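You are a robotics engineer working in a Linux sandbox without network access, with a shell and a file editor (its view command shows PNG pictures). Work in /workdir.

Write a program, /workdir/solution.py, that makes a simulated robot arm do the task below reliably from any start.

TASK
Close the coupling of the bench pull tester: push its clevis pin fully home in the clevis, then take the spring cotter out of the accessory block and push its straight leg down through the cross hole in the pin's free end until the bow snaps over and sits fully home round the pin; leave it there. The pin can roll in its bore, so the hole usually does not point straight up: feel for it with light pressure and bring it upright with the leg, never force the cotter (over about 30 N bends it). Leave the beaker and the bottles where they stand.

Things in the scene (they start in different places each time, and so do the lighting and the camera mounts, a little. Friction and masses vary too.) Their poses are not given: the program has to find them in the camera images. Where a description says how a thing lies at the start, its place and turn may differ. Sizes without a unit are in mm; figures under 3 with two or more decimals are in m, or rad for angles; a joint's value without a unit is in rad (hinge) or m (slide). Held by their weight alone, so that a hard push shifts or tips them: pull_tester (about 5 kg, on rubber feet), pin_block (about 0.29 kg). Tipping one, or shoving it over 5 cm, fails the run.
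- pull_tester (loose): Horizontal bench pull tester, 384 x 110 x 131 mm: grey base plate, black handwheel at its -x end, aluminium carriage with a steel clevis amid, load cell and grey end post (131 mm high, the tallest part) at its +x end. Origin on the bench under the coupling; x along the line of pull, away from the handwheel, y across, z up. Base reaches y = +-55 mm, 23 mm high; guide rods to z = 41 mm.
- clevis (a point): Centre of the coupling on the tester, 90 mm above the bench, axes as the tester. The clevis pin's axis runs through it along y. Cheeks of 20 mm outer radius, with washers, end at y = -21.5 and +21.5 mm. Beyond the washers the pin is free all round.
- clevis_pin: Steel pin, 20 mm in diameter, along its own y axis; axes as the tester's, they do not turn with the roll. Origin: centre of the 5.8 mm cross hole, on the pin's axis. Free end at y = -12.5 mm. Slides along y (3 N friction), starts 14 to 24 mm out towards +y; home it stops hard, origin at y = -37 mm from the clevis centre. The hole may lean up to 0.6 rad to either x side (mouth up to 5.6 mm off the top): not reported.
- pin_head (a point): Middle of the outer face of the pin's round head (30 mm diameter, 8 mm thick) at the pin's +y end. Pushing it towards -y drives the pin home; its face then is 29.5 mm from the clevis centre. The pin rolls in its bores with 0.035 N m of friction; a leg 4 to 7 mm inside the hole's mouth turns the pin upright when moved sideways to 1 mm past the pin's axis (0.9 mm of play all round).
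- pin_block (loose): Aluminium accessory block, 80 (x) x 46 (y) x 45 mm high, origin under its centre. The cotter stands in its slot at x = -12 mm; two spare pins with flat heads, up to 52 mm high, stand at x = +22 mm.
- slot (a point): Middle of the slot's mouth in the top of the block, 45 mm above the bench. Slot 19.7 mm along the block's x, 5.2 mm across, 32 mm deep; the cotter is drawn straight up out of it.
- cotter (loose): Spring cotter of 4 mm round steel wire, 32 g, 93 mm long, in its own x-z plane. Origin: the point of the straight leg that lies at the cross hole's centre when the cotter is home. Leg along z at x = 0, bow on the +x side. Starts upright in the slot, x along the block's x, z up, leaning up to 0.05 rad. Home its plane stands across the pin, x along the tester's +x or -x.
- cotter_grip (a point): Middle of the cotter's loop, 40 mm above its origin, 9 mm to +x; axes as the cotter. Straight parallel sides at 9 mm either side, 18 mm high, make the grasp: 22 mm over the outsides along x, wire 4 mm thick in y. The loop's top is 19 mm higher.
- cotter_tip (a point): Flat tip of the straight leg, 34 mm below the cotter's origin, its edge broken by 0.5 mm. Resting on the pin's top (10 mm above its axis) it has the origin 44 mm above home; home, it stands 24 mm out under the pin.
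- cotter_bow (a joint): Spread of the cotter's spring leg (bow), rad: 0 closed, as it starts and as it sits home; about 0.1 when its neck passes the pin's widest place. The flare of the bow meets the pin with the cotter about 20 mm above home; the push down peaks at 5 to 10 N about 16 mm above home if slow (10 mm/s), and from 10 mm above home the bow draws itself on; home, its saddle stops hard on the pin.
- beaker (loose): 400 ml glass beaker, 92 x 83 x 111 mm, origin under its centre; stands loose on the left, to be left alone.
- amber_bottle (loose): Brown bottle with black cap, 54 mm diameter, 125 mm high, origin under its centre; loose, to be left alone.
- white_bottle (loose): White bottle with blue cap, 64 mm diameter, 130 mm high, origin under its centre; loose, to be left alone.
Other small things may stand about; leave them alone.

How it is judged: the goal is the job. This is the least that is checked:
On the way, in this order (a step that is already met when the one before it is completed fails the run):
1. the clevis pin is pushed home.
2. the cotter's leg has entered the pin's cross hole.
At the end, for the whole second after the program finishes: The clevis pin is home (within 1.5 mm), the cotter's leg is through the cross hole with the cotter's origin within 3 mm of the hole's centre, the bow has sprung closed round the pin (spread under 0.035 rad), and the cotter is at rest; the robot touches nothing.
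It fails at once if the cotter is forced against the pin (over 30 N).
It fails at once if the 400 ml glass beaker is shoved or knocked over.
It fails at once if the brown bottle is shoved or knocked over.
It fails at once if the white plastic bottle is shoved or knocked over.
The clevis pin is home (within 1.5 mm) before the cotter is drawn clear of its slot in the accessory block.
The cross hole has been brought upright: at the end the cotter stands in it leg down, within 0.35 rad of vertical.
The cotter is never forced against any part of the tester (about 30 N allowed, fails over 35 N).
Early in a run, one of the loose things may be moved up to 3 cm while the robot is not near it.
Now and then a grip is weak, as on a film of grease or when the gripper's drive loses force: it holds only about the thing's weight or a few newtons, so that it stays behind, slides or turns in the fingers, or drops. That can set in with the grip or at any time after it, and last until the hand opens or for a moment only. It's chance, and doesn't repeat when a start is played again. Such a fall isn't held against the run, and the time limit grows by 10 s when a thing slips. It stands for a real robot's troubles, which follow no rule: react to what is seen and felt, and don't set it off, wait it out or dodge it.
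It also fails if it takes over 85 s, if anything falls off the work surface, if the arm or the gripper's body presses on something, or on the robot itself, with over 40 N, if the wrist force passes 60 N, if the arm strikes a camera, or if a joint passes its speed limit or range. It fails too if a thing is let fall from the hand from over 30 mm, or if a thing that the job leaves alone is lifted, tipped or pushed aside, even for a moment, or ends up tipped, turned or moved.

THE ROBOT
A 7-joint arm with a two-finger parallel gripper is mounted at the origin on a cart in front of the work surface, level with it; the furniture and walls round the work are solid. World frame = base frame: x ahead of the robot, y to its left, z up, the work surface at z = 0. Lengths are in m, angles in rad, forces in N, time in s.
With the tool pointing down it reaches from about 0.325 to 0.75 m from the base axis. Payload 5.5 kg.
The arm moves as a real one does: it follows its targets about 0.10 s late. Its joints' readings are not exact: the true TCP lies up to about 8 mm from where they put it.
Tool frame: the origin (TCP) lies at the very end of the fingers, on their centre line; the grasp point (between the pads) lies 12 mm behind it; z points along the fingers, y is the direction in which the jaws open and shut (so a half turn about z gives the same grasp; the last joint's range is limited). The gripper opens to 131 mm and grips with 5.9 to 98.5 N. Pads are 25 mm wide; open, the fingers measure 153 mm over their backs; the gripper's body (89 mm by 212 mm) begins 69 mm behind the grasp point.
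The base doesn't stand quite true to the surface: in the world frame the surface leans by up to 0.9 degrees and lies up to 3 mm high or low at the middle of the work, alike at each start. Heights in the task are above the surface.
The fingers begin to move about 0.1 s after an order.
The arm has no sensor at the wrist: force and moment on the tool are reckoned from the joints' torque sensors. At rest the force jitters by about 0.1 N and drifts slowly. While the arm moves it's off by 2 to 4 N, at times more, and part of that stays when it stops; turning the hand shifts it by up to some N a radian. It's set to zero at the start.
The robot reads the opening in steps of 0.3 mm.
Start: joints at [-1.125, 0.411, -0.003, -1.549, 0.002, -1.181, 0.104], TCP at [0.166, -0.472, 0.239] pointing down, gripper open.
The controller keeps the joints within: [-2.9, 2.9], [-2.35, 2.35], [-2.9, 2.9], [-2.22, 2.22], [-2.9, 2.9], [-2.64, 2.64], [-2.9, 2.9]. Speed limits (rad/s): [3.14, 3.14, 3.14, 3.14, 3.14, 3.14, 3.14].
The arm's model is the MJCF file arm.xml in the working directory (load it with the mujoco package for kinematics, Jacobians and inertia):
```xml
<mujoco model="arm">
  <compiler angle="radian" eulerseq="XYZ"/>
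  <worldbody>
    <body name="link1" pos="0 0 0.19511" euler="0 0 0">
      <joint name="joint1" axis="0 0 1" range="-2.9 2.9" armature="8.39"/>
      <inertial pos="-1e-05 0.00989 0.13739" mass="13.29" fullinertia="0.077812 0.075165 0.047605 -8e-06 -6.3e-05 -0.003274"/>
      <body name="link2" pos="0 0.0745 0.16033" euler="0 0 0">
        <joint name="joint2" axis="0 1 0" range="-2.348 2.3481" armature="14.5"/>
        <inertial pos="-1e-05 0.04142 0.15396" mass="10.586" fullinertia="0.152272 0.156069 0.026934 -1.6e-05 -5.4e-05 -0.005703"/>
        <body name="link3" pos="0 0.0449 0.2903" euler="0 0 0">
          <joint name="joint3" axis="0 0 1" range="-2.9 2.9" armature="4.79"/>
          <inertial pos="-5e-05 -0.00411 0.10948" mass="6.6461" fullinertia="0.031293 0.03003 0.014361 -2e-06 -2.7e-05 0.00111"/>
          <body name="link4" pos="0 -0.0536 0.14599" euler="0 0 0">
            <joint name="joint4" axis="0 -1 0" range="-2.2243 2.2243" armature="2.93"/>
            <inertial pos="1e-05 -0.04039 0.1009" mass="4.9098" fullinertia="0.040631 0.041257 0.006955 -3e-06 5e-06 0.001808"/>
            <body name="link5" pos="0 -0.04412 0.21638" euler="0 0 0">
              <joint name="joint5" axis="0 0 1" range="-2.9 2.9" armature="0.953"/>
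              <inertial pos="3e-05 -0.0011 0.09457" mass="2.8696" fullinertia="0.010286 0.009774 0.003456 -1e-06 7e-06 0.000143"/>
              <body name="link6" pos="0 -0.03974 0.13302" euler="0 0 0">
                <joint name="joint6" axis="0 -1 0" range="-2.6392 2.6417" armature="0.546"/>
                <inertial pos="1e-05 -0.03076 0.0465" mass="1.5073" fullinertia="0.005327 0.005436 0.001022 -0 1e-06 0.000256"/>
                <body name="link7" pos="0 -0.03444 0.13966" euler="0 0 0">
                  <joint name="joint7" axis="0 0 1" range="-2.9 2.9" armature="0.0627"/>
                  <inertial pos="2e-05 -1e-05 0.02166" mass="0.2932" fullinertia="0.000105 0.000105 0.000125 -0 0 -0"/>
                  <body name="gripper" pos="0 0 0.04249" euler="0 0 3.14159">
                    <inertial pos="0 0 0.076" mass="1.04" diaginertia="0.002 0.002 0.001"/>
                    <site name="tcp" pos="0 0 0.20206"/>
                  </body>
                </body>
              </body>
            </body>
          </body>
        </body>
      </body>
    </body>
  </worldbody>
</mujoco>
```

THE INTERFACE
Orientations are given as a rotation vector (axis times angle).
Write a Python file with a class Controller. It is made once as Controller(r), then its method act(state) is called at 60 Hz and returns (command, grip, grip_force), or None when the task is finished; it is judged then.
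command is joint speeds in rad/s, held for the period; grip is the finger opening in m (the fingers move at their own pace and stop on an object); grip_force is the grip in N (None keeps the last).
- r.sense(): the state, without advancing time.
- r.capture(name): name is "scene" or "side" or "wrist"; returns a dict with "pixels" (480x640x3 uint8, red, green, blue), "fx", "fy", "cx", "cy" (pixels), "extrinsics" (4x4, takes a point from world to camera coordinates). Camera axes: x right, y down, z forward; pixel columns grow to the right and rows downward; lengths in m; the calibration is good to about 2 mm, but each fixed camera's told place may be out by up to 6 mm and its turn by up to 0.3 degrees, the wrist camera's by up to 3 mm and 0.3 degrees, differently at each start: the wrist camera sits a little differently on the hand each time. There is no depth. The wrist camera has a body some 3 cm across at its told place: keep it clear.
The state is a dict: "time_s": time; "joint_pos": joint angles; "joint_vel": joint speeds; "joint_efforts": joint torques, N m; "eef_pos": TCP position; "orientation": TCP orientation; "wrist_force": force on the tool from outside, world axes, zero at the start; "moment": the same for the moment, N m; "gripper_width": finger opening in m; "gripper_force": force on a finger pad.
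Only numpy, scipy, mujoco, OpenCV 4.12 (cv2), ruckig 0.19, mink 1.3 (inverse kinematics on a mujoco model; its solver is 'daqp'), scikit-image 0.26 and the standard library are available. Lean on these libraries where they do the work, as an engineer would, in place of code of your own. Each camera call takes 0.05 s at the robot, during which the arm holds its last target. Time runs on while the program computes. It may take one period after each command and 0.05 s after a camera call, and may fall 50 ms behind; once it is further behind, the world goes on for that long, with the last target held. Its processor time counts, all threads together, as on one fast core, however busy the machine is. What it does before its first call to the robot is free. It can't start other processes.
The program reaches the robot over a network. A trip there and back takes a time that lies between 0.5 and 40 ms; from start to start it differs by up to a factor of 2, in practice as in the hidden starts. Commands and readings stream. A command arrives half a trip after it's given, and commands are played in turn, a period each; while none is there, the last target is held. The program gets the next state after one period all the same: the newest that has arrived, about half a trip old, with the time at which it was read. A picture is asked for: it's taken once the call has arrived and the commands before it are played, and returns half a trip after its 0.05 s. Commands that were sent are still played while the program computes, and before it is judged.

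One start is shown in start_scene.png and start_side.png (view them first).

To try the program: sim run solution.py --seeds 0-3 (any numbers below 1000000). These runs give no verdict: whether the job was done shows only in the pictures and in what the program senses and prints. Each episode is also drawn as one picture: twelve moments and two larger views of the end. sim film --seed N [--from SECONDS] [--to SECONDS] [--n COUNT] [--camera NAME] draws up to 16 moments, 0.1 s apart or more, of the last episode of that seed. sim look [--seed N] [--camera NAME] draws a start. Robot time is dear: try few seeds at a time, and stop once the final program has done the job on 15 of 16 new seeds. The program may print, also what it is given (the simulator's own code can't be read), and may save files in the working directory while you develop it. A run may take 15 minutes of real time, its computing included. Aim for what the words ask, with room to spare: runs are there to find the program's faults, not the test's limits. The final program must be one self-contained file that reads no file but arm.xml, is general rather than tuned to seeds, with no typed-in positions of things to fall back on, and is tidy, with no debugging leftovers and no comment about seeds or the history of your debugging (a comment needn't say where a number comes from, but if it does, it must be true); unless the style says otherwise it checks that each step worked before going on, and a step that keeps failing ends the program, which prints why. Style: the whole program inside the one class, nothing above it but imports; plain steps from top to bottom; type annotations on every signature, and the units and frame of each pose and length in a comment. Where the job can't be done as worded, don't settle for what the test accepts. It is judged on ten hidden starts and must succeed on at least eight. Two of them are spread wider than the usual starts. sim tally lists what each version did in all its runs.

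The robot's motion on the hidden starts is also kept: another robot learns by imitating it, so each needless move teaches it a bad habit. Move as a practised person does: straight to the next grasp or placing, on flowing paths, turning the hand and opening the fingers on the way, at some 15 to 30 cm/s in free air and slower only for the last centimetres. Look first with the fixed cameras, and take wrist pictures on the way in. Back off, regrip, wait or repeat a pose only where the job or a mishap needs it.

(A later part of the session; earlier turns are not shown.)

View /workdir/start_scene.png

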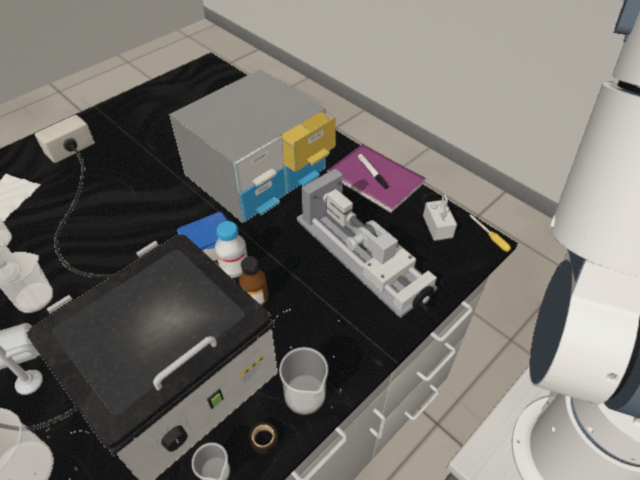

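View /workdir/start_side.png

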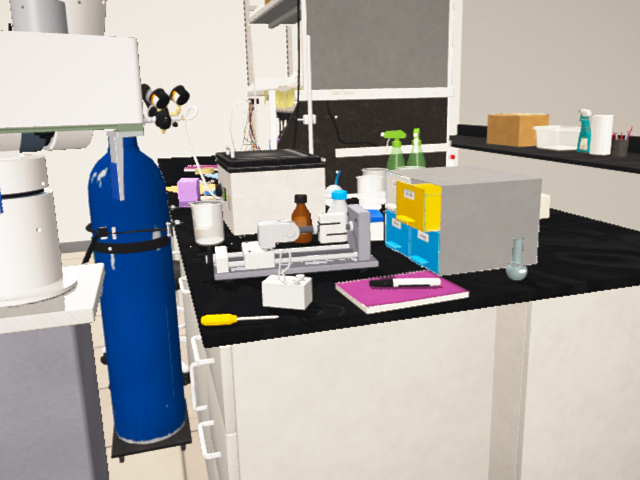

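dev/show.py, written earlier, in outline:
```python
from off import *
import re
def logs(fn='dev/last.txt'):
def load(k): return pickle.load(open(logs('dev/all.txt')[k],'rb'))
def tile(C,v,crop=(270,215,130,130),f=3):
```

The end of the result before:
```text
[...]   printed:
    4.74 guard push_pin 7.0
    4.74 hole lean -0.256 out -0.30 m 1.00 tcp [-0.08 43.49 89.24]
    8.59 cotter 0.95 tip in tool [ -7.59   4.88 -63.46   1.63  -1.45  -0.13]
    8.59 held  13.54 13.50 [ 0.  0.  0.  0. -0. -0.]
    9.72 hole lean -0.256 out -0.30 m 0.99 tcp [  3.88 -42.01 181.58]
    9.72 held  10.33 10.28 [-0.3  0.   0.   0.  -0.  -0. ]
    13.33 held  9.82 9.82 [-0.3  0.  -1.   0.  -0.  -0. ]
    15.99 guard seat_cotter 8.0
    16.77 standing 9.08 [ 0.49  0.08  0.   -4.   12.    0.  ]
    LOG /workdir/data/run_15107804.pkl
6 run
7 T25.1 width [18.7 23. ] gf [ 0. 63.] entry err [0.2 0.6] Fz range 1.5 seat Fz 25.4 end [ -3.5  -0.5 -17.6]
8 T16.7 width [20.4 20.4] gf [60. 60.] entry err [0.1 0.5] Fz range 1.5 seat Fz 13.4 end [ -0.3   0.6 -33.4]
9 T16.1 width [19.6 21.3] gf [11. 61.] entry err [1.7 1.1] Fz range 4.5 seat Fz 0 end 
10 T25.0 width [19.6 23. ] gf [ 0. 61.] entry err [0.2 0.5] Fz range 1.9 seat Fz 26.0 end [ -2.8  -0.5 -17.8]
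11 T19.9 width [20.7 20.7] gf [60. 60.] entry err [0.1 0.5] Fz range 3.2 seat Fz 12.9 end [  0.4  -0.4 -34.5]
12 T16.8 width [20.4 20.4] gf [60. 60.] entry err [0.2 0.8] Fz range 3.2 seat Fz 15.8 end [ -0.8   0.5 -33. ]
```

```bash
cd /workdir/dev; python show.py 7 9 10; python -c "
from show import *
d=load(9);d['L']=[l for l in d['L'] if 7<l['time_s']<13.5];trace(d,('take_cotter','enter_hole','put_back'),5)
for k in (7,10):
  d=load(k);print(k);d['L']=[l for l in d['L'] if 14.3<l['time_s']<17.2];trace(d,('seat_cotter',),10)
"
```

View /workdir/pics/a.png

```text
7.01 8 cmd [ -63.1 -116.2   25. ] meas [ -65.  -116.6   37.3] trim [0. 0. 0.] F [-2.9 -0.9 -2.2] 61.9 0
7.09 8 cmd [ -62.7 -116.3   20.7] meas [ -64.2 -116.6   27.2] trim [0. 0. 0.] F [ 0.7 -1.3 -0.9] 61.9 0
7.17 8 cmd [ -62.7 -116.3   20.2] meas [ -64.3 -116.4   20.4] trim [0. 0. 0.] F [-0.1 -2.5 -2.1] 61.9 0
7.33 8 cmd [ -62.7 -116.3   20.2] meas [ -63.2 -116.8   19.6] trim [0. 0. 0.] F [-0.9 -1.3 -1.1] 61.9 0
7.41 8 cmd [ -62.7 -116.3   20.2] meas [ -63.5 -116.6   19.2] trim [0. 0. 0.] F [-1.9 -1.7 -1.5] 58.2 0
7.49 8 cmd [ -62.7 -116.3   20.2] meas [ -63.3 -116.7   19.4] trim [0. 0. 0.] F [-1.9 -1.7 -1. ] 42.0 0
7.58 8 cmd [ -62.7 -116.3   20.2] meas [ -63.3 -116.7   19.4] trim [0. 0. 0.] F [-0.9 -1.7 -0.2] 23.0 0
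7.66 9 cmd [ -67.  -110.4  -75.8] meas [ -67.7 -110.9  -76.7] trim [0. 0. 0.] F [-0.9 -2.2 -1.2] 20.7 60
7.74 9 cmd [ -66.9 -110.3  -74.5] meas [ -67.7 -110.9  -76.6] trim [0. 0. 0.] F [-0.5 -1.8 -0.9] 20.7 60
7.83 9 cmd [ -66.9 -110.3  -67.9] meas [ -67.7 -110.9  -76.7] trim [0. 0. 0.] F [-0.6 -2.1 -1.6] 20.7 60
7.91 9 cmd [ -67.  -110.1  -56.4] meas [ -70.7 -109.6  -74.1] trim [0. 0. 0.] F [-0.3 -1.6 -4.3] 20.7 60
7.99 9 cmd [ -67.1 -110.   -43.9] meas [ -72.2 -109.1  -64. ] trim [0. 0. 0.] F [-2.6 -1.5 -2.6] 20.7 60
8.07 10 cmd [ -67.2 -109.8  -31.5] meas [ -69.7 -110.   -50.1] trim [0. 0. 0.] F [-0.7 -1.9 -0.3] 20.7 60
8.16 10 cmd [ -66.8 -108.6  -17.8] meas [ -69.6 -110.1  -37.1] trim [0. 0. 0.] F [-2.5 -0.4  0.4] 20.7 60
8.24 10 cmd [ -66.1 -105.7   -1.8] meas [ -70.  -109.6  -24.3] trim [0. 0. 0.] F [-0.9 -2.8 -1.6] 20.7 60
8.32 10 cmd [ -65.3 -102.9   12.5] meas [ -69.7 -107.3   -9.3] trim [0. 0. 0.] F [-3.4 -2.3 -1.6] 20.7 60
8.41 10 cmd [ -64.6 -100.1   21. ] meas [ -68.  -104.7    6.4] trim [0. 0. 0.] F [-1.1 -1.3 -1.7] 20.7 60
8.49 10 cmd [-63.9 -98.2  23.4] meas [ -66.2 -102.2   18.1] trim [0. 0. 0.] F [-2.3 -2.  -0. ] 20.7 60
8.70 11 cmd [-64.1 -97.6  23.4] meas [-65.8 -98.3  22.9] trim [0. 0. 0.] F [-1.7 -0.3 -1.6] 20.7 60
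8.78 11 cmd [-62.8 -95.8  23.4] meas [-65.1 -98.2  23.3] trim [0. 0. 0.] F [-0.2 -1.2 -1.1] 20.7 60
8.87 11 cmd [-57.8 -88.5  23.6] meas [-64.7 -98.   23.8] trim [0. 0. 0.] F [-1.  -2.3 -2.3] 20.7 60
8.95 11 cmd [-48.5 -75.1  24. ] meas [-60.6 -93.6  25.6] trim [0. 0. 0.] F [-2.6 -1.7 -1.2] 20.7 60
9.03 11 cmd [-36.2 -57.5  24.4] meas [-52.2 -82.1  26.2] trim [0. 0. 0.] F [-3.9 -4.2 -2.6] 20.7 60
9.12 11 cmd [-23.4 -39.2  24.9] meas [-40.6 -64.8  26.2] trim [0. 0. 0.] F [-2.7 -2.9 -1.6] 20.7 60
9.20 11 cmd [-11.1 -21.8  25.4] meas [-27.4 -45.2  26.3] trim [0. 0. 0.] F [-1.6 -2.2 -0.7] 20.7 60
9.28 11 cmd [-1.8 -8.7 25.8] meas [-14.4 -25.7  26.4] trim [0. 0. 0.] F [-0.7 -0.7 -2.1] 20.7 60
9.37 11 cmd [ 3.2 -1.8 25.9] meas [-3.6 -9.6 26.2] trim [0. 0. 0.] F [ 0.1  0.5 -2.3] 20.7 60
9.45 11 cmd [ 4.4 -0.  26. ] meas [ 2.8 -0.  26. ] trim [0. 0. 0.] F [ 0.3 -0.3 -0.2] 20.7 60
9.67 12 cmd [ 3.2 -0.7 26.8] meas [ 2.8 -0.2 27.1] trim [ 0. -0. -0.] F [-1.3 -1.6 -0.8] 20.7 60
9.75 12 cmd [ 3.3 -0.5 25.1] meas [ 2.9 -0.1 27.1] trim [ 0.1 -0.2 -0. ] F [-2.1 -0.9 -0.2] 20.7 60
9.83 12 cmd [ 3.4 -0.3 23. ] meas [ 2.8 -0.3 26.8] trim [ 0.2 -0.3 -0.1] F [-2.  -0.8  0.2] 21.3 12
9.92 12 cmd [ 3.4 -0.2 20.9] meas [ 4.5 -0.3 25. ] trim [ 0.2 -0.3 -0.1] F [-0.7 -0.4 -1.6] 21.3 11
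10.00 12 cmd [ 3.5  0.  19.1] meas [ 5.4 -0.9 22.9] trim [ 0.2 -0.3 -0.1] F [-1.1 -0.3 -2.4] 21.3 11
10.08 13 cmd [ 3.5 -0.  17.9] meas [ 4.2 -0.9 20.1] trim [-0.  -0.2 -0.3] F [-1.  -1.6 -1.5] 21.3 11
10.17 13 cmd [ 3.5 -0.  16.6] meas [ 3.6 -1.  18.3] trim [-0.1  0.1 -0.3] F [-1.3 -1.  -0.1] 21.3 11
10.25 13 cmd [ 3.5 -0.  15.4] meas [ 3.4 -0.9 17. ] trim [-0.2  0.3 -0.2] F [-0.9 -0.9 -1. ] 21.3 11
10.33 13 cmd [ 3.5 -0.  14.1] meas [ 3.2 -1.  15.7] trim [-0.2  0.5 -0.2] F [-0.6 -1.2 -1.9] 21.3 11
10.42 13 cmd [ 3.5 -0.  12.9] meas [ 3.1 -0.9 14.4] trim [-0.1  0.7 -0.2] F [-0.2 -1.  -1.9] 21.3 11
10.50 14 cmd [ 3.5 -0.  12.3] meas [ 3.  -1.  13.1] trim [-0.1  0.9 -0.1] F [-1.5 -0.3 -2.5] 21.3 11
10.58 14 cmd [ 3.5 -0.  11.8] meas [ 2.9 -0.9 12.2] trim [ 0.   1.2 -0. ] F [-1.1 -0.6 -0.2] 21.3 11
10.67 14 cmd [ 3.5 -0.  11.3] meas [ 3.2 -1.  12. ] trim [ 0.1  1.4 -0. ] F [-1.2 -0.6 -0.1] 21.3 11
10.75 14 cmd [ 3.5 -0.  10.8] meas [ 3.3 -1.  11.5] trim [ 0.1  1.7 -0. ] F [-1.2 -1.1  0.3] 21.3 11
10.83 14 cmd [ 3.5 -0.  10.3] meas [ 3.2 -0.6 10.9] trim [ 0.1  1.9 -0. ] F [-0.7 -0.6  0.7] 21.3 11
10.92 14 cmd [ 3.5 -0.   9.8] meas [ 3.3 -0.1 10.4] trim [ 0.1  1.9 -0. ] F [-1.1 -0.8  2.2] 19.6 60
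11.00 15 cmd [ 3.5  0.  10.6] meas [ 3.5  0.2 10.2] trim [ 0.2  1.9 -0. ] F [-1.4 -0.9  3.8] 19.6 60
11.08 15 cmd [ 3.4  0.  13.7] meas [ 3.5  0.4 10.3] trim [ 0.2  1.9 -0. ] F [-1.6 -2.1  3. ] 19.6 60
11.17 16 cmd [ 3.4  0.  17.9] meas [ 3.2  0.6 10.3] trim [ 0.2  1.9 -0. ] F [-0.5 -1.9  3.2] 19.6 60
11.25 16 cmd [ 3.4  0.  23.1] meas [-0.7  1.6 11.1] trim [ 0.2  1.9 -0. ] F [-1.5 -1.7 -2.1] 19.6 60
11.33 16 cmd [ 3.4  0.  25.8] meas [-0.2  1.3 16.4] trim [ 0.2  1.9 -0. ] F [-0.9 -0.7 -1.6] 19.6 60
11.55 17 cmd [ 3.  23.7 11.7] meas [ 2.5 24.8 10.7] trim [ 0.2  1.9 -0. ] F [-1.1 -1.6 -1.9] 19.6 60
11.63 17 cmd [ 3.  23.2 11.9] meas [ 2.4 24.9 10.7] trim [ 0.2  1.9 -0. ] F [-0.7 -1.8 -2. ] 19.6 60
11.72 17 cmd [ 3.  21.1 12.9] meas [ 2.6 25.4 11. ] trim [ 0.2  1.9 -0. ] F [-1.5 -2.6 -3.2] 19.6 60
11.80 17 cmd [ 3.1 17.1 14.9] meas [ 4.2 22.5 12.9] trim [ 0.2  1.9 -0. ] F [-0.2 -0.7 -1.3] 19.6 60
11.88 17 cmd [ 3.2 11.8 17.9] meas [ 4.1 18.4 14.6] trim [ 0.2  1.9 -0. ] F [-1.6 -2.8 -1. ] 19.6 60
11.97 17 cmd [ 3.3  6.6 21.3] meas [ 4.2 14.7 17.6] trim [ 0.2  1.9 -0. ] F [-1.1 -2.1 -2.2] 19.6 60
12.05 17 cmd [ 3.4  2.5 24.1] meas [ 4.6 11.4 21.2] trim [ 0.2  1.9 -0. ] F [-0.5 -0.3 -0.9] 19.6 60
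12.13 17 cmd [ 3.4  0.5 25.6] meas [ 4.9  9.  24.2] trim [ 0.2  1.9 -0. ] F [-1.3  0.9 -0.2] 19.6 60
12.22 17 cmd [ 3.5  0.  26. ] meas [ 5.5  7.5 26. ] trim [ 0.2  1.9 -0. ] F [-1.1  0.5 -2.3] 19.6 60
12.43 18 cmd [ 3.8  0.6 43.4] meas [ 5.6  3.9 45. ] trim [ 0.2  1.9 -0. ] F [-1.7 -2.1 -0.1] 19.6 60
12.52 18 cmd [ 3.1  0.5 40.5] meas [ 5.3  3.8 44.8] trim [ 0.2  1.9 -0. ] F [-0.7 -1.6 -0.7] 19.6 60
12.60 18 cmd [ 1.7  0.3 33.9] meas [ 4.8  2.4 44. ] trim [ 0.2  1.9 -0. ] F [-0.1 -0.4 -0.4] 19.6 60
12.68 19 cmd [ 0.4  0.  27.9] meas [ 4.2  0.8 39.2] trim [ 0.2  1.9 -0. ] F [ 0.6 -1.4  0.3] 19.6 60
12.77 19 cmd [-2.5 -1.6 25.6] meas [ 0.6 -0.2 31. ] trim [ 0.2  1.9 -0. ] F [-1.  -0.5 -2.3] 19.6 60
12.85 19 cmd [-9.5 -8.5 24.5] meas [-2.1  0.  25.7] trim [ 0.2  1.9 -0. ] F [ 0.1 -0.4 -2.9] 19.6 60
12.93 19 cmd [-18.  -21.7  23.4] meas [-6.8 -2.5 23.3] trim [ 0.2  1.9 -0. ] F [0.  0.4 1.4] 19.6 60
13.02 19 cmd [-27.  -38.7  22.3] meas [-15.7 -12.6  20.3] trim [ 0.2  1.9 -0. ] F [ 0.4 -0.3 -1.4] 19.6 60
13.10 19 cmd [-36.  -56.   21.2] meas [-24.6 -29.7  20. ] trim [ 0.2  1.9 -0. ] F [-1.2 -1.  -0.4] 19.6 60
13.18 19 cmd [-45.  -73.3  20.2] meas [-33.5 -47.5  19.2] trim [ 0.2  1.9 -0. ] F [-1.7 -1.5 -1.5] 19.6 60
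13.27 19 cmd [-53.9 -90.2  19.1] meas [-42.7 -65.2  18.2] trim [ 0.2  1.9 -0. ] F [-1.5 -0.9 -0.5] 19.6 60
13.35 20 cmd [ -62.2 -103.    17.9] meas [-51.8 -82.4  17.2] trim [ 0.2  1.9 -0. ] F [-2.7 -2.2 -1.6] 19.6 60
13.43 20 cmd [ -67.6 -109.6   14.8] meas [-60.8 -97.6  16.2] trim [ 0.2  1.9 -0. ] F [-1.8 -2.6 -0.6] 19.6 60
7
14.47 18 cmd [  0.   -0.  -12.2] meas [  0.3  -0.4 -11.1] trim [ 0.4  1.4 -0.1] F [ 1.5 -1.8  1. ] 20.4 60
14.69 18 cmd [  0.   -0.  -13.7] meas [  0.8  -0.4 -12.4] trim [ 0.4  1.4 -0.1] F [ 1.6 -2.3  4.5] 20.4 60
14.86 18 cmd [  0.   -0.  -15.2] meas [  1.3  -0.1 -13.3] trim [ 0.4  1.4 -0.1] F [ 1.6 -3.4 11.1] 20.4 60
15.03 18 cmd [  0.   -0.  -16.7] meas [  1.3  -0.  -14.8] trim [ 0.4  1.4 -0.1] F [ 1.8 -2.4 10. ] 20.4 60
15.19 18 cmd [  0.   -0.  -18.2] meas [  1.3  -0.  -16.6] trim [ 0.4  1.4 -0.1] F [ 2.7 -2.5  7. ] 20.4 60
15.36 18 cmd [  0.   -0.  -19.7] meas [  1.3  -0.  -18.4] trim [ 0.4  1.4 -0.1] F [ 2.8 -3.1  3.2] 20.4 60
15.53 18 cmd [  0.   -0.  -21.2] meas [  1.1   0.  -20.1] trim [ 0.4  1.4 -0.1] F [ 2.8 -2.2  4.4] 20.4 60
15.69 18 cmd [  0.   -0.  -22.7] meas [  0.9   0.3 -22. ] trim [ 0.4  1.4 -0.1] F [ 4.9 -3.7  0.7] 20.4 60
15.86 18 cmd [  0.   -0.  -24.2] meas [  0.9   0.3 -23.4] trim [ 0.4  1.4 -0.1] F [ 4.2 -1.8  1.2] 20.4 60
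16.02 18 cmd [  0.   -0.  -25.7] meas [  0.8   0.3 -25.2] trim [ 0.4  1.4 -0.1] F [ 6.1 -3.  -0.8] 20.4 60
16.19 18 cmd [  0.   -0.  -27.2] meas [  0.7   0.3 -26.8] trim [ 0.4  1.4 -0.1] F [ 5.5 -1.6 -2.6] 20.4 60
16.36 18 cmd [  0.   -0.  -28.7] meas [  0.6   0.2 -28.4] trim [ 0.4  1.4 -0.1] F [ 6.1 -3.5 -2.6] 20.4 60
16.52 19 cmd [  0.   -0.  -29.8] meas [  0.1   0.1 -29.8] trim [ 0.4  1.4 -0.1] F [ 4.7 -2.8 -2.1] 20.4 60
16.69 19 cmd [  0.   -0.  -30.8] meas [ -0.2   0.2 -30.5] trim [ 0.4  1.4 -0.1] F [ 3.8 -3.2 -0.8] 20.4 60
16.86 19 cmd [  0.   -0.  -31.8] meas [ -0.1   0.3 -31.2] trim [ 0.4  1.4 -0.1] F [ 3.9 -3.7  1.7] 20.4 60
17.02 19 cmd [  0.   -0.  -32.8] meas [  0.3   0.3 -31.9] trim [ 0.4  1.4 -0.1] F [ 3.2 -4.7  4.7] 20.4 60
17.19 19 cmd [  0.   -0.  -32.6] meas [  0.6   0.3 -32.4] trim [ 0.4  1.4 -0.1] F [ 3.4 -4.2  5.8] 20.4 60
10
14.38 19 cmd [  0.   -0.  -12.2] meas [ -0.5   0.6 -11.3] trim [-0.9  1.5 -0.5] F [-1.5  1.1  1. ] 20.4 60
14.60 19 cmd [  0.   -0.  -13.7] meas [  0.2   0.5 -12.8] trim [-0.9  1.5 -0.5] F [1.3 0.3 1.9] 20.4 60
14.77 19 cmd [  0.   -0.  -15.2] meas [  0.7   0.5 -14. ] trim [-0.9  1.5 -0.5] F [2.7 1.7 5.6] 20.4 60
14.93 19 cmd [  0.   -0.  -16.7] meas [  1.    0.3 -14.9] trim [-0.9  1.5 -0.5] F [ 2.3  1.4 11. ] 20.4 60
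15.10 19 cmd [  0.   -0.  -18.2] meas [  1.    0.4 -16.6] trim [-0.9  1.5 -0.5] F [4.5 2.  7. ] 20.4 60
15.27 19 cmd [  0.   -0.  -19.7] meas [  0.9   0.4 -18.5] trim [-0.9  1.5 -0.5] F [4.2 1.  5. ] 20.4 60
15.43 19 cmd [  0.   -0.  -21.2] meas [  0.7   0.5 -20.5] trim [-0.9  1.5 -0.5] F [5.2 0.1 0.3] 20.4 60
15.60 19 cmd [  0.   -0.  -22.7] meas [  0.7   0.5 -22. ] trim [-0.9  1.5 -0.5] F [ 5.5  0.1 -0.6] 20.4 60
15.77 19 cmd [  0.   -0.  -24.2] meas [  0.7   0.6 -23.6] trim [-0.9  1.5 -0.5] F [ 6.9 -0.1 -0. ] 20.4 60
15.93 19 cmd [  0.   -0.  -25.7] meas [  0.6   0.6 -25.3] trim [-0.9  1.5 -0.5] F [ 5.9 -0.9 -1.6] 20.4 60
16.10 19 cmd [  0.   -0.  -27.2] meas [  0.5   0.6 -27. ] trim [-0.9  1.5 -0.5] F [ 6.3  0.2 -1.4] 20.4 60
16.27 19 cmd [  0.   -0.  -28.7] meas [  0.2   0.6 -28.7] trim [-0.9  1.5 -0.5] F [ 5.4 -0.4 -3.8] 20.4 60
16.43 20 cmd [  0.   -0.  -29.8] meas [ -0.3   0.6 -30.2] trim [-0.9  1.5 -0.5] F [ 6.3  0.8 -3.9] 20.4 60
16.60 20 cmd [  0.   -0.  -30.8] meas [ -0.4   0.5 -31.2] trim [-0.9  1.5 -0.5] F [ 5.3  0.4 -2.8] 20.4 60
16.77 20 cmd [  0.   -0.  -31.8] meas [ -0.6   0.5 -31.9] trim [-0.9  1.5 -0.5] F [4.1 1.  1.1] 20.4 60
16.93 20 cmd [  0.   -0.  -32.3] meas [ -0.6   0.4 -32.4] trim [-0.9  1.5 -0.5] F [4.4 1.  4.8] 20.4 60
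17.10 20 cmd [  0.   -0.  -32.3] meas [ -2.1   0.3 -33. ] trim [-0.9  1.5 -0.5] F [-1.  -1.1  1.2] 24.5 0
```

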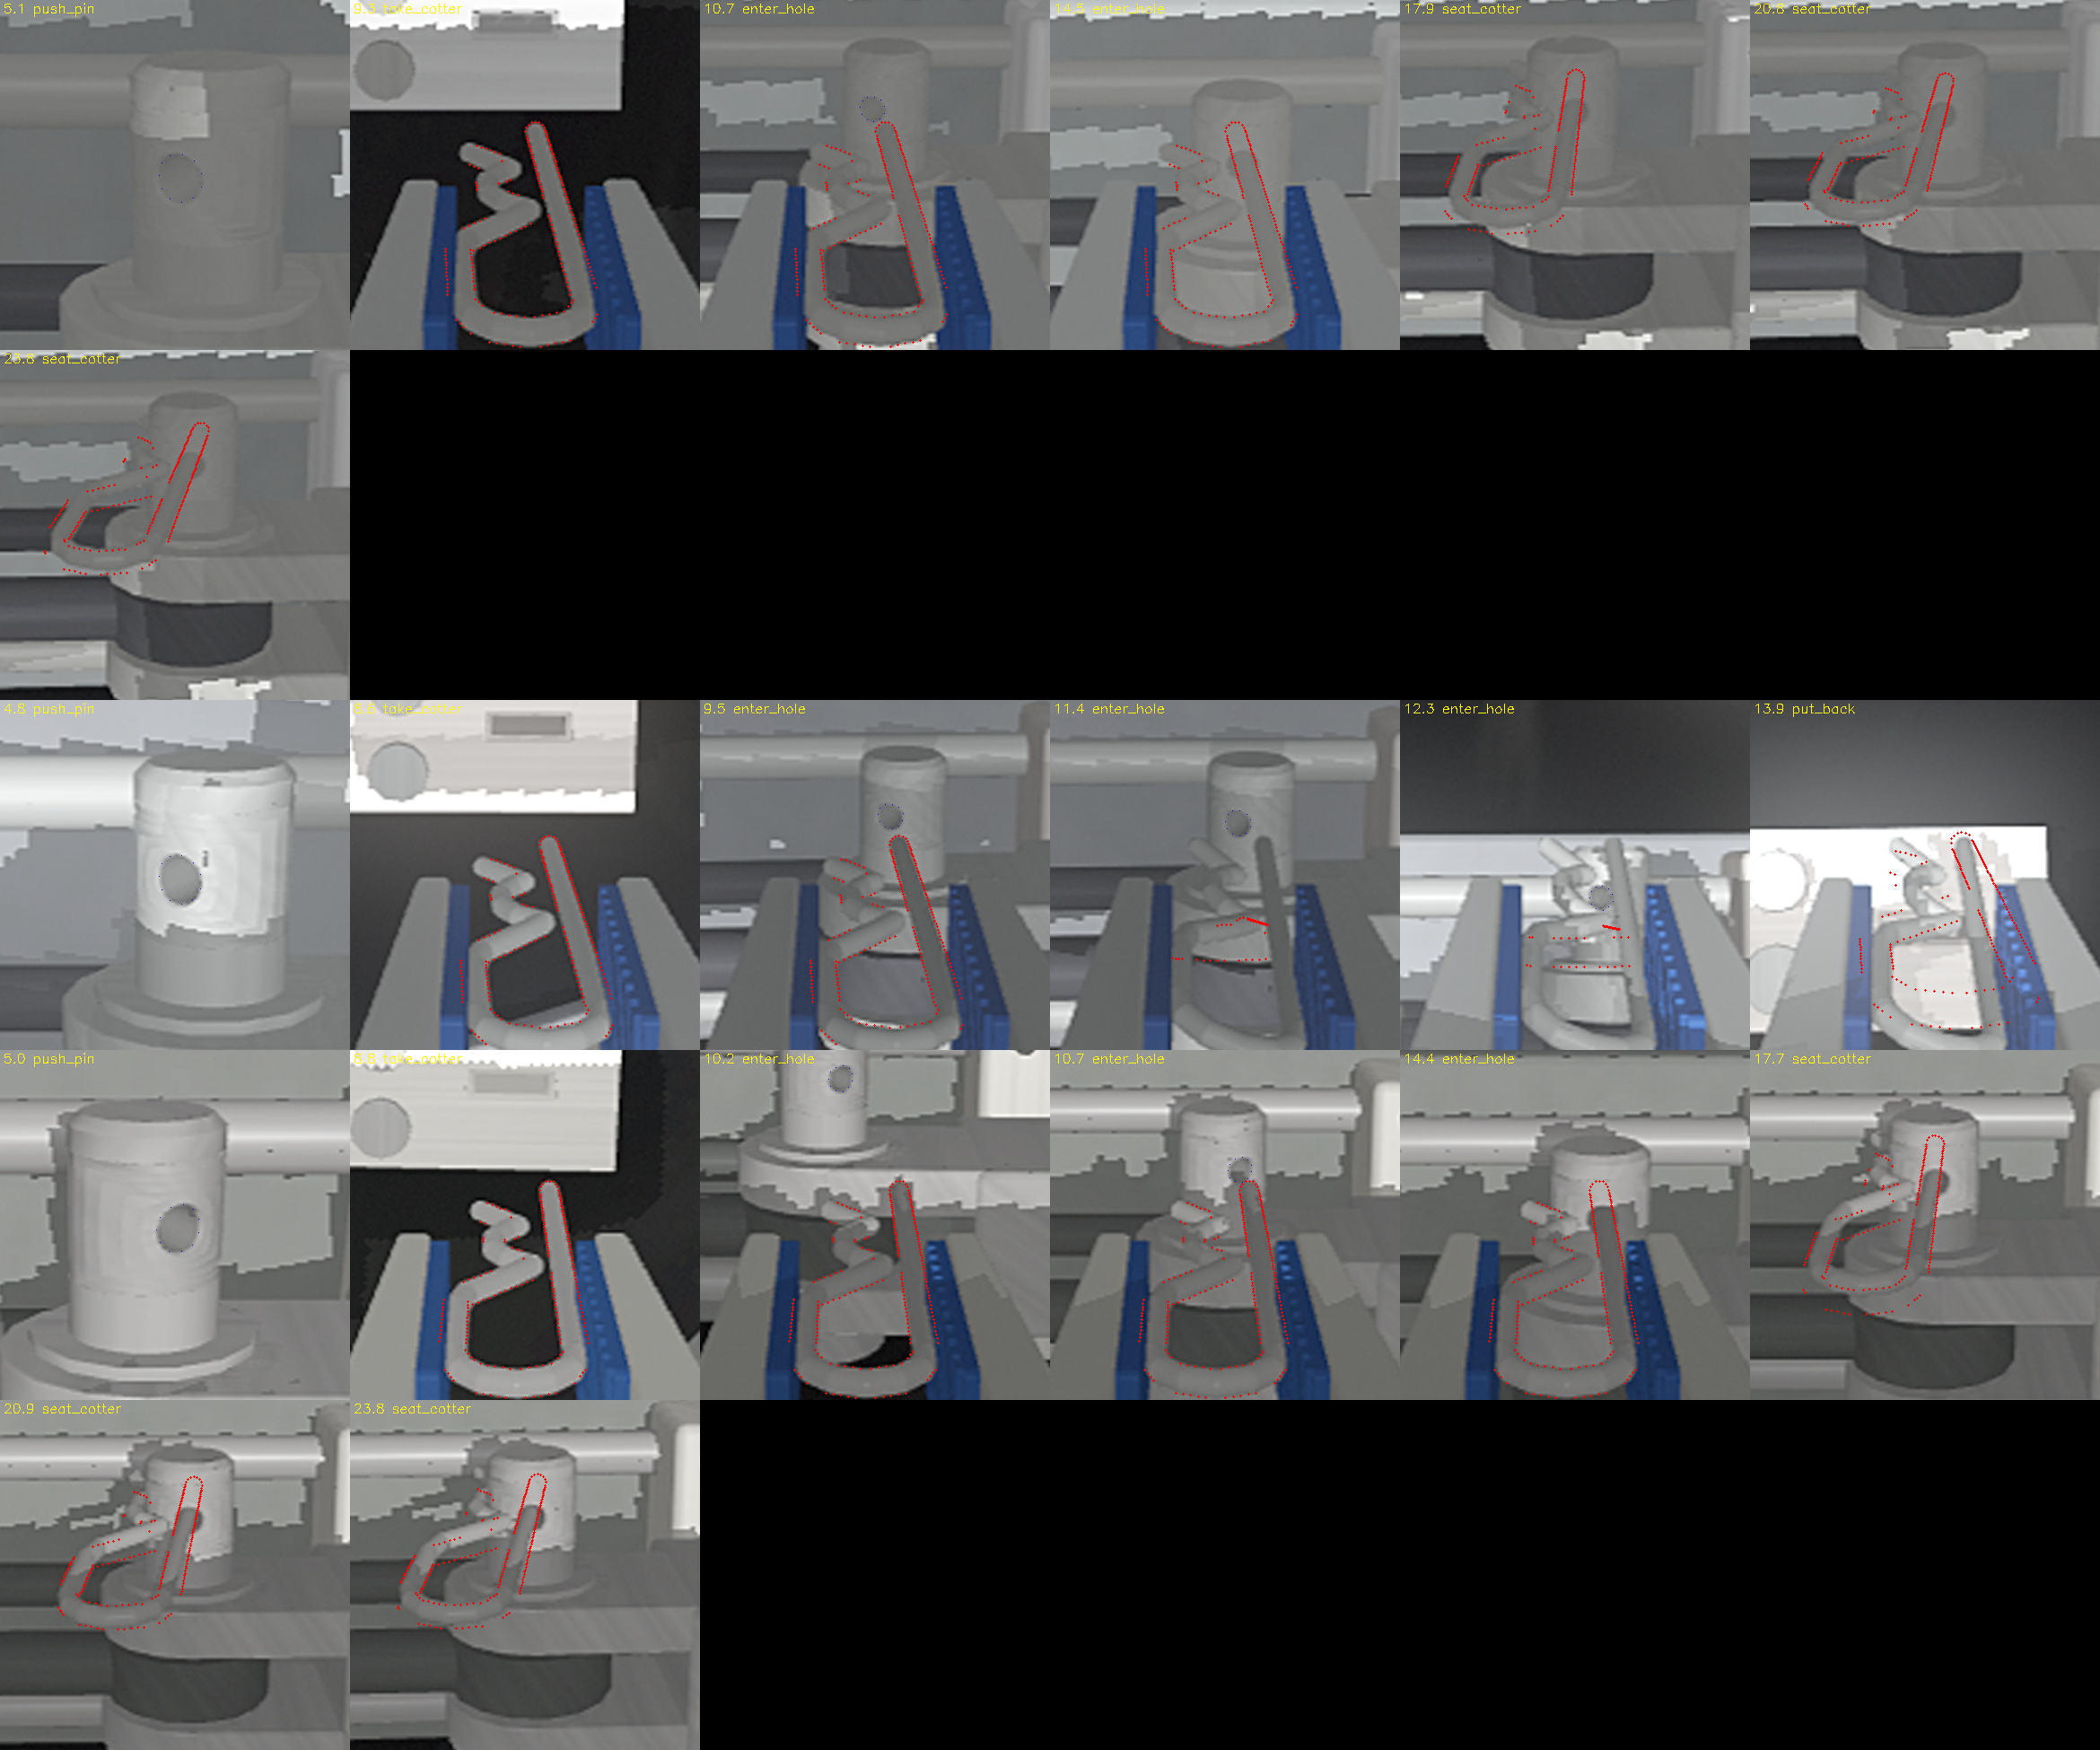

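```bash
cd /workdir/dev; python -c "
from show import *
d0=load(9);d=dict(d0);d['L']=[l for l in d0['L'] if 9.74<l['time_s']<9.87 or 10.74<l['time_s']<11.05];trace(d,('enter_hole',),1)
print([round(l['gripper_force'],2) for l in d['L']])
d['L']=[l for l in d0['L'] if 13.8<l['time_s']];trace(d,('put_back',),12)
V=[v for v in d0['V'] if v['t']>9]
save('a.png',grid([cv2.resize(v['pixels'][240:380,265:405],None,fx=5,fy=5,interpolation=cv2.INTER_CUBIC) for v in V[:4]]+[cv2.resize(V[-1]['pixels'],(700,700))],3))
"
```

View /workdir/pics/a.png

```text
9.75 12 cmd [ 3.3 -0.5 25.1] meas [ 2.9 -0.1 27.1] trim [ 0.1 -0.2 -0. ] F [-2.1 -0.9 -0.2] 20.7 60
9.77 12 cmd [ 3.3 -0.5 24.7] meas [ 2.8 -0.3 27.1] trim [ 0.1 -0.3 -0. ] F [-2.4 -0.9 -0.5] 20.7 45
9.78 12 cmd [ 3.3 -0.4 24.2] meas [ 2.8 -0.4 27.1] trim [ 0.2 -0.3 -0. ] F [-2.6 -1.5  0.2] 21.0 25
9.80 12 cmd [ 3.3 -0.4 23.8] meas [ 2.8 -0.5 27.1] trim [ 0.2 -0.3 -0.1] F [-2.1 -2.   0.1] 21.3 17
9.82 12 cmd [ 3.3 -0.4 23.4] meas [ 2.8 -0.5 27. ] trim [ 0.2 -0.3 -0.1] F [-1.9 -1.2  0.4] 21.3 14
9.83 12 cmd [ 3.4 -0.3 23. ] meas [ 2.8 -0.3 26.8] trim [ 0.2 -0.3 -0.1] F [-2.  -0.8  0.2] 21.3 12
9.85 12 cmd [ 3.4 -0.3 22.6] meas [ 2.9 -0.2 26.5] trim [ 0.2 -0.3 -0.1] F [-1.3 -0.4 -0.3] 21.3 12
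9.87 12 cmd [ 3.4 -0.3 22.2] meas [ 3.1 -0.  26.1] trim [ 0.2 -0.3 -0.1] F [-1.  -1.5 -0.2] 21.3 11
10.75 14 cmd [ 3.5 -0.  10.8] meas [ 3.3 -1.  11.5] trim [ 0.1  1.7 -0. ] F [-1.2 -1.1  0.3] 21.3 11
10.77 14 cmd [ 3.5 -0.  10.7] meas [ 3.2 -1.  11.4] trim [ 0.1  1.7 -0. ] F [-0.9 -1.1  1. ] 21.3 11
10.78 14 cmd [ 3.5 -0.  10.6] meas [ 3.2 -1.  11.3] trim [ 0.1  1.7 -0. ] F [-1.1 -1.5  0.7] 21.3 11
10.80 14 cmd [ 3.5 -0.  10.5] meas [ 3.2 -0.9 11.2] trim [ 0.1  1.8 -0. ] F [-1.2 -1.6  0.7] 21.3 11
10.82 14 cmd [ 3.5 -0.  10.4] meas [ 3.2 -0.8 11.1] trim [ 0.1  1.8 -0. ] F [-1.2 -1.1  1. ] 21.3 11
10.83 14 cmd [ 3.5 -0.  10.3] meas [ 3.2 -0.6 10.9] trim [ 0.1  1.9 -0. ] F [-0.7 -0.6  0.7] 21.3 11
10.85 14 cmd [ 3.5 -0.  10.2] meas [ 3.2 -0.5 10.8] trim [ 0.1  1.9 -0. ] F [-1.1 -0.6  0.2] 21.3 11
10.87 14 cmd [ 3.5 -0.  10.1] meas [ 3.2 -0.3 10.7] trim [ 0.1  1.9 -0. ] F [-0.9 -0.3  0.4] 20.2 61
10.88 14 cmd [ 3.5 -0.  10. ] meas [ 3.2 -0.2 10.6] trim [ 0.1  1.9 -0. ] F [-1.  -0.4  0.9] 19.9 60
10.90 14 cmd [ 3.5 -0.   9.9] meas [ 3.3 -0.1 10.5] trim [ 0.1  1.9 -0. ] F [-1.3 -1.   2.1] 19.6 60
10.92 14 cmd [ 3.5 -0.   9.8] meas [ 3.3 -0.1 10.4] trim [ 0.1  1.9 -0. ] F [-1.1 -0.8  2.2] 19.6 60
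10.93 14 cmd [ 3.5 -0.  10.2] meas [ 3.3 -0.  10.4] trim [ 0.2  1.9 -0. ] F [-1.3 -0.9  2.5] 19.6 60
10.95 15 cmd [ 3.5 -0.  10.2] meas [ 3.4  0.  10.4] trim [ 0.2  1.9 -0. ] F [-1.2 -0.8  3. ] 19.6 60
10.97 15 cmd [ 3.5 -0.  10.2] meas [ 3.4  0.1 10.3] trim [ 0.2  1.9 -0. ] F [-1.5 -1.   3.5] 19.6 60
10.98 15 cmd [ 3.5  0.  10.3] meas [ 3.5  0.1 10.3] trim [ 0.2  1.9 -0. ] F [-1.2 -0.8  4.1] 19.6 60
11.00 15 cmd [ 3.5  0.  10.6] meas [ 3.5  0.2 10.2] trim [ 0.2  1.9 -0. ] F [-1.4 -0.9  3.8] 19.6 60
11.02 15 cmd [ 3.4  0.  10.9] meas [ 3.5  0.2 10.2] trim [ 0.2  1.9 -0. ] F [-1.2 -1.4  3.7] 19.6 60
11.03 15 cmd [ 3.4  0.  11.5] meas [ 3.5  0.3 10.2] trim [ 0.2  1.9 -0. ] F [-1.1 -1.7  3.3] 19.6 60
[59.76, 44.94, 25.19, 16.6, 13.55, 12.27, 11.67, 11.39, 11.12, 11.12, 11.12, 11.12, 11.11, 11.1, 11.03, 60.67, 60.08, 60.04, 60.04, 60.03, 60.03, 60.03, 60.04, 60.04, 60.04, 60.04]
13.82 20 cmd [ -70.4 -111.3  -23.9] meas [ -69.7 -109.4  -17.5] trim [ 0.2  1.9 -0. ] F [-1.8 -1.8 -1.4] 19.6 60
14.08 21 cmd [ -75.8 -127.6    6.1] meas [ -75.9 -126.4    7.7] trim [0.1 1.2 0. ] F [-1.7 -1.6 -1.7] 19.6 60
14.28 21 cmd [ -74.7 -126.2    1.9] meas [ -75.9 -126.8    4.6] trim [-0.2  0.7 -0.2] F [-0.2 -1.1 -2.1] 19.6 60
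14.48 21 cmd [ -73.6 -124.9   -2.3] meas [ -76.5 -125.5   -0.7] trim [ 0.7  0.7 -0. ] F [-1.  -2.9 -1. ] 19.6 60
14.68 21 cmd [ -72.5 -123.5   -6.5] meas [ -72.8 -124.2   -4.3] trim [1.1 0.7 0.3] F [-1.4 -2.1 -0.3] 19.6 60
14.88 21 cmd [ -71.4 -122.1  -10.7] meas [ -71.6 -122.8   -8.2] trim [0.8 0.6 0.3] F [-1.5 -0.2 -0.7] 19.6 60
15.08 21 cmd [ -70.2 -120.7  -14.8] meas [ -70.6 -121.4  -12.4] trim [0.6 0.5 0.3] F [-1.   0.4 -1.8] 19.6 60
15.28 21 cmd [ -69.1 -119.3  -19. ] meas [ -69.6 -120.   -16.5] trim [0.4 0.5 0.3] F [-1.4 -1.3 -2.7] 19.6 60
15.48 21 cmd [ -68.  -117.9  -23.1] meas [ -67.5 -119.3  -19.1] trim [ 0.2  0.6 -0.2] F [-1.5 -1.9 13. ] 19.0 60
```

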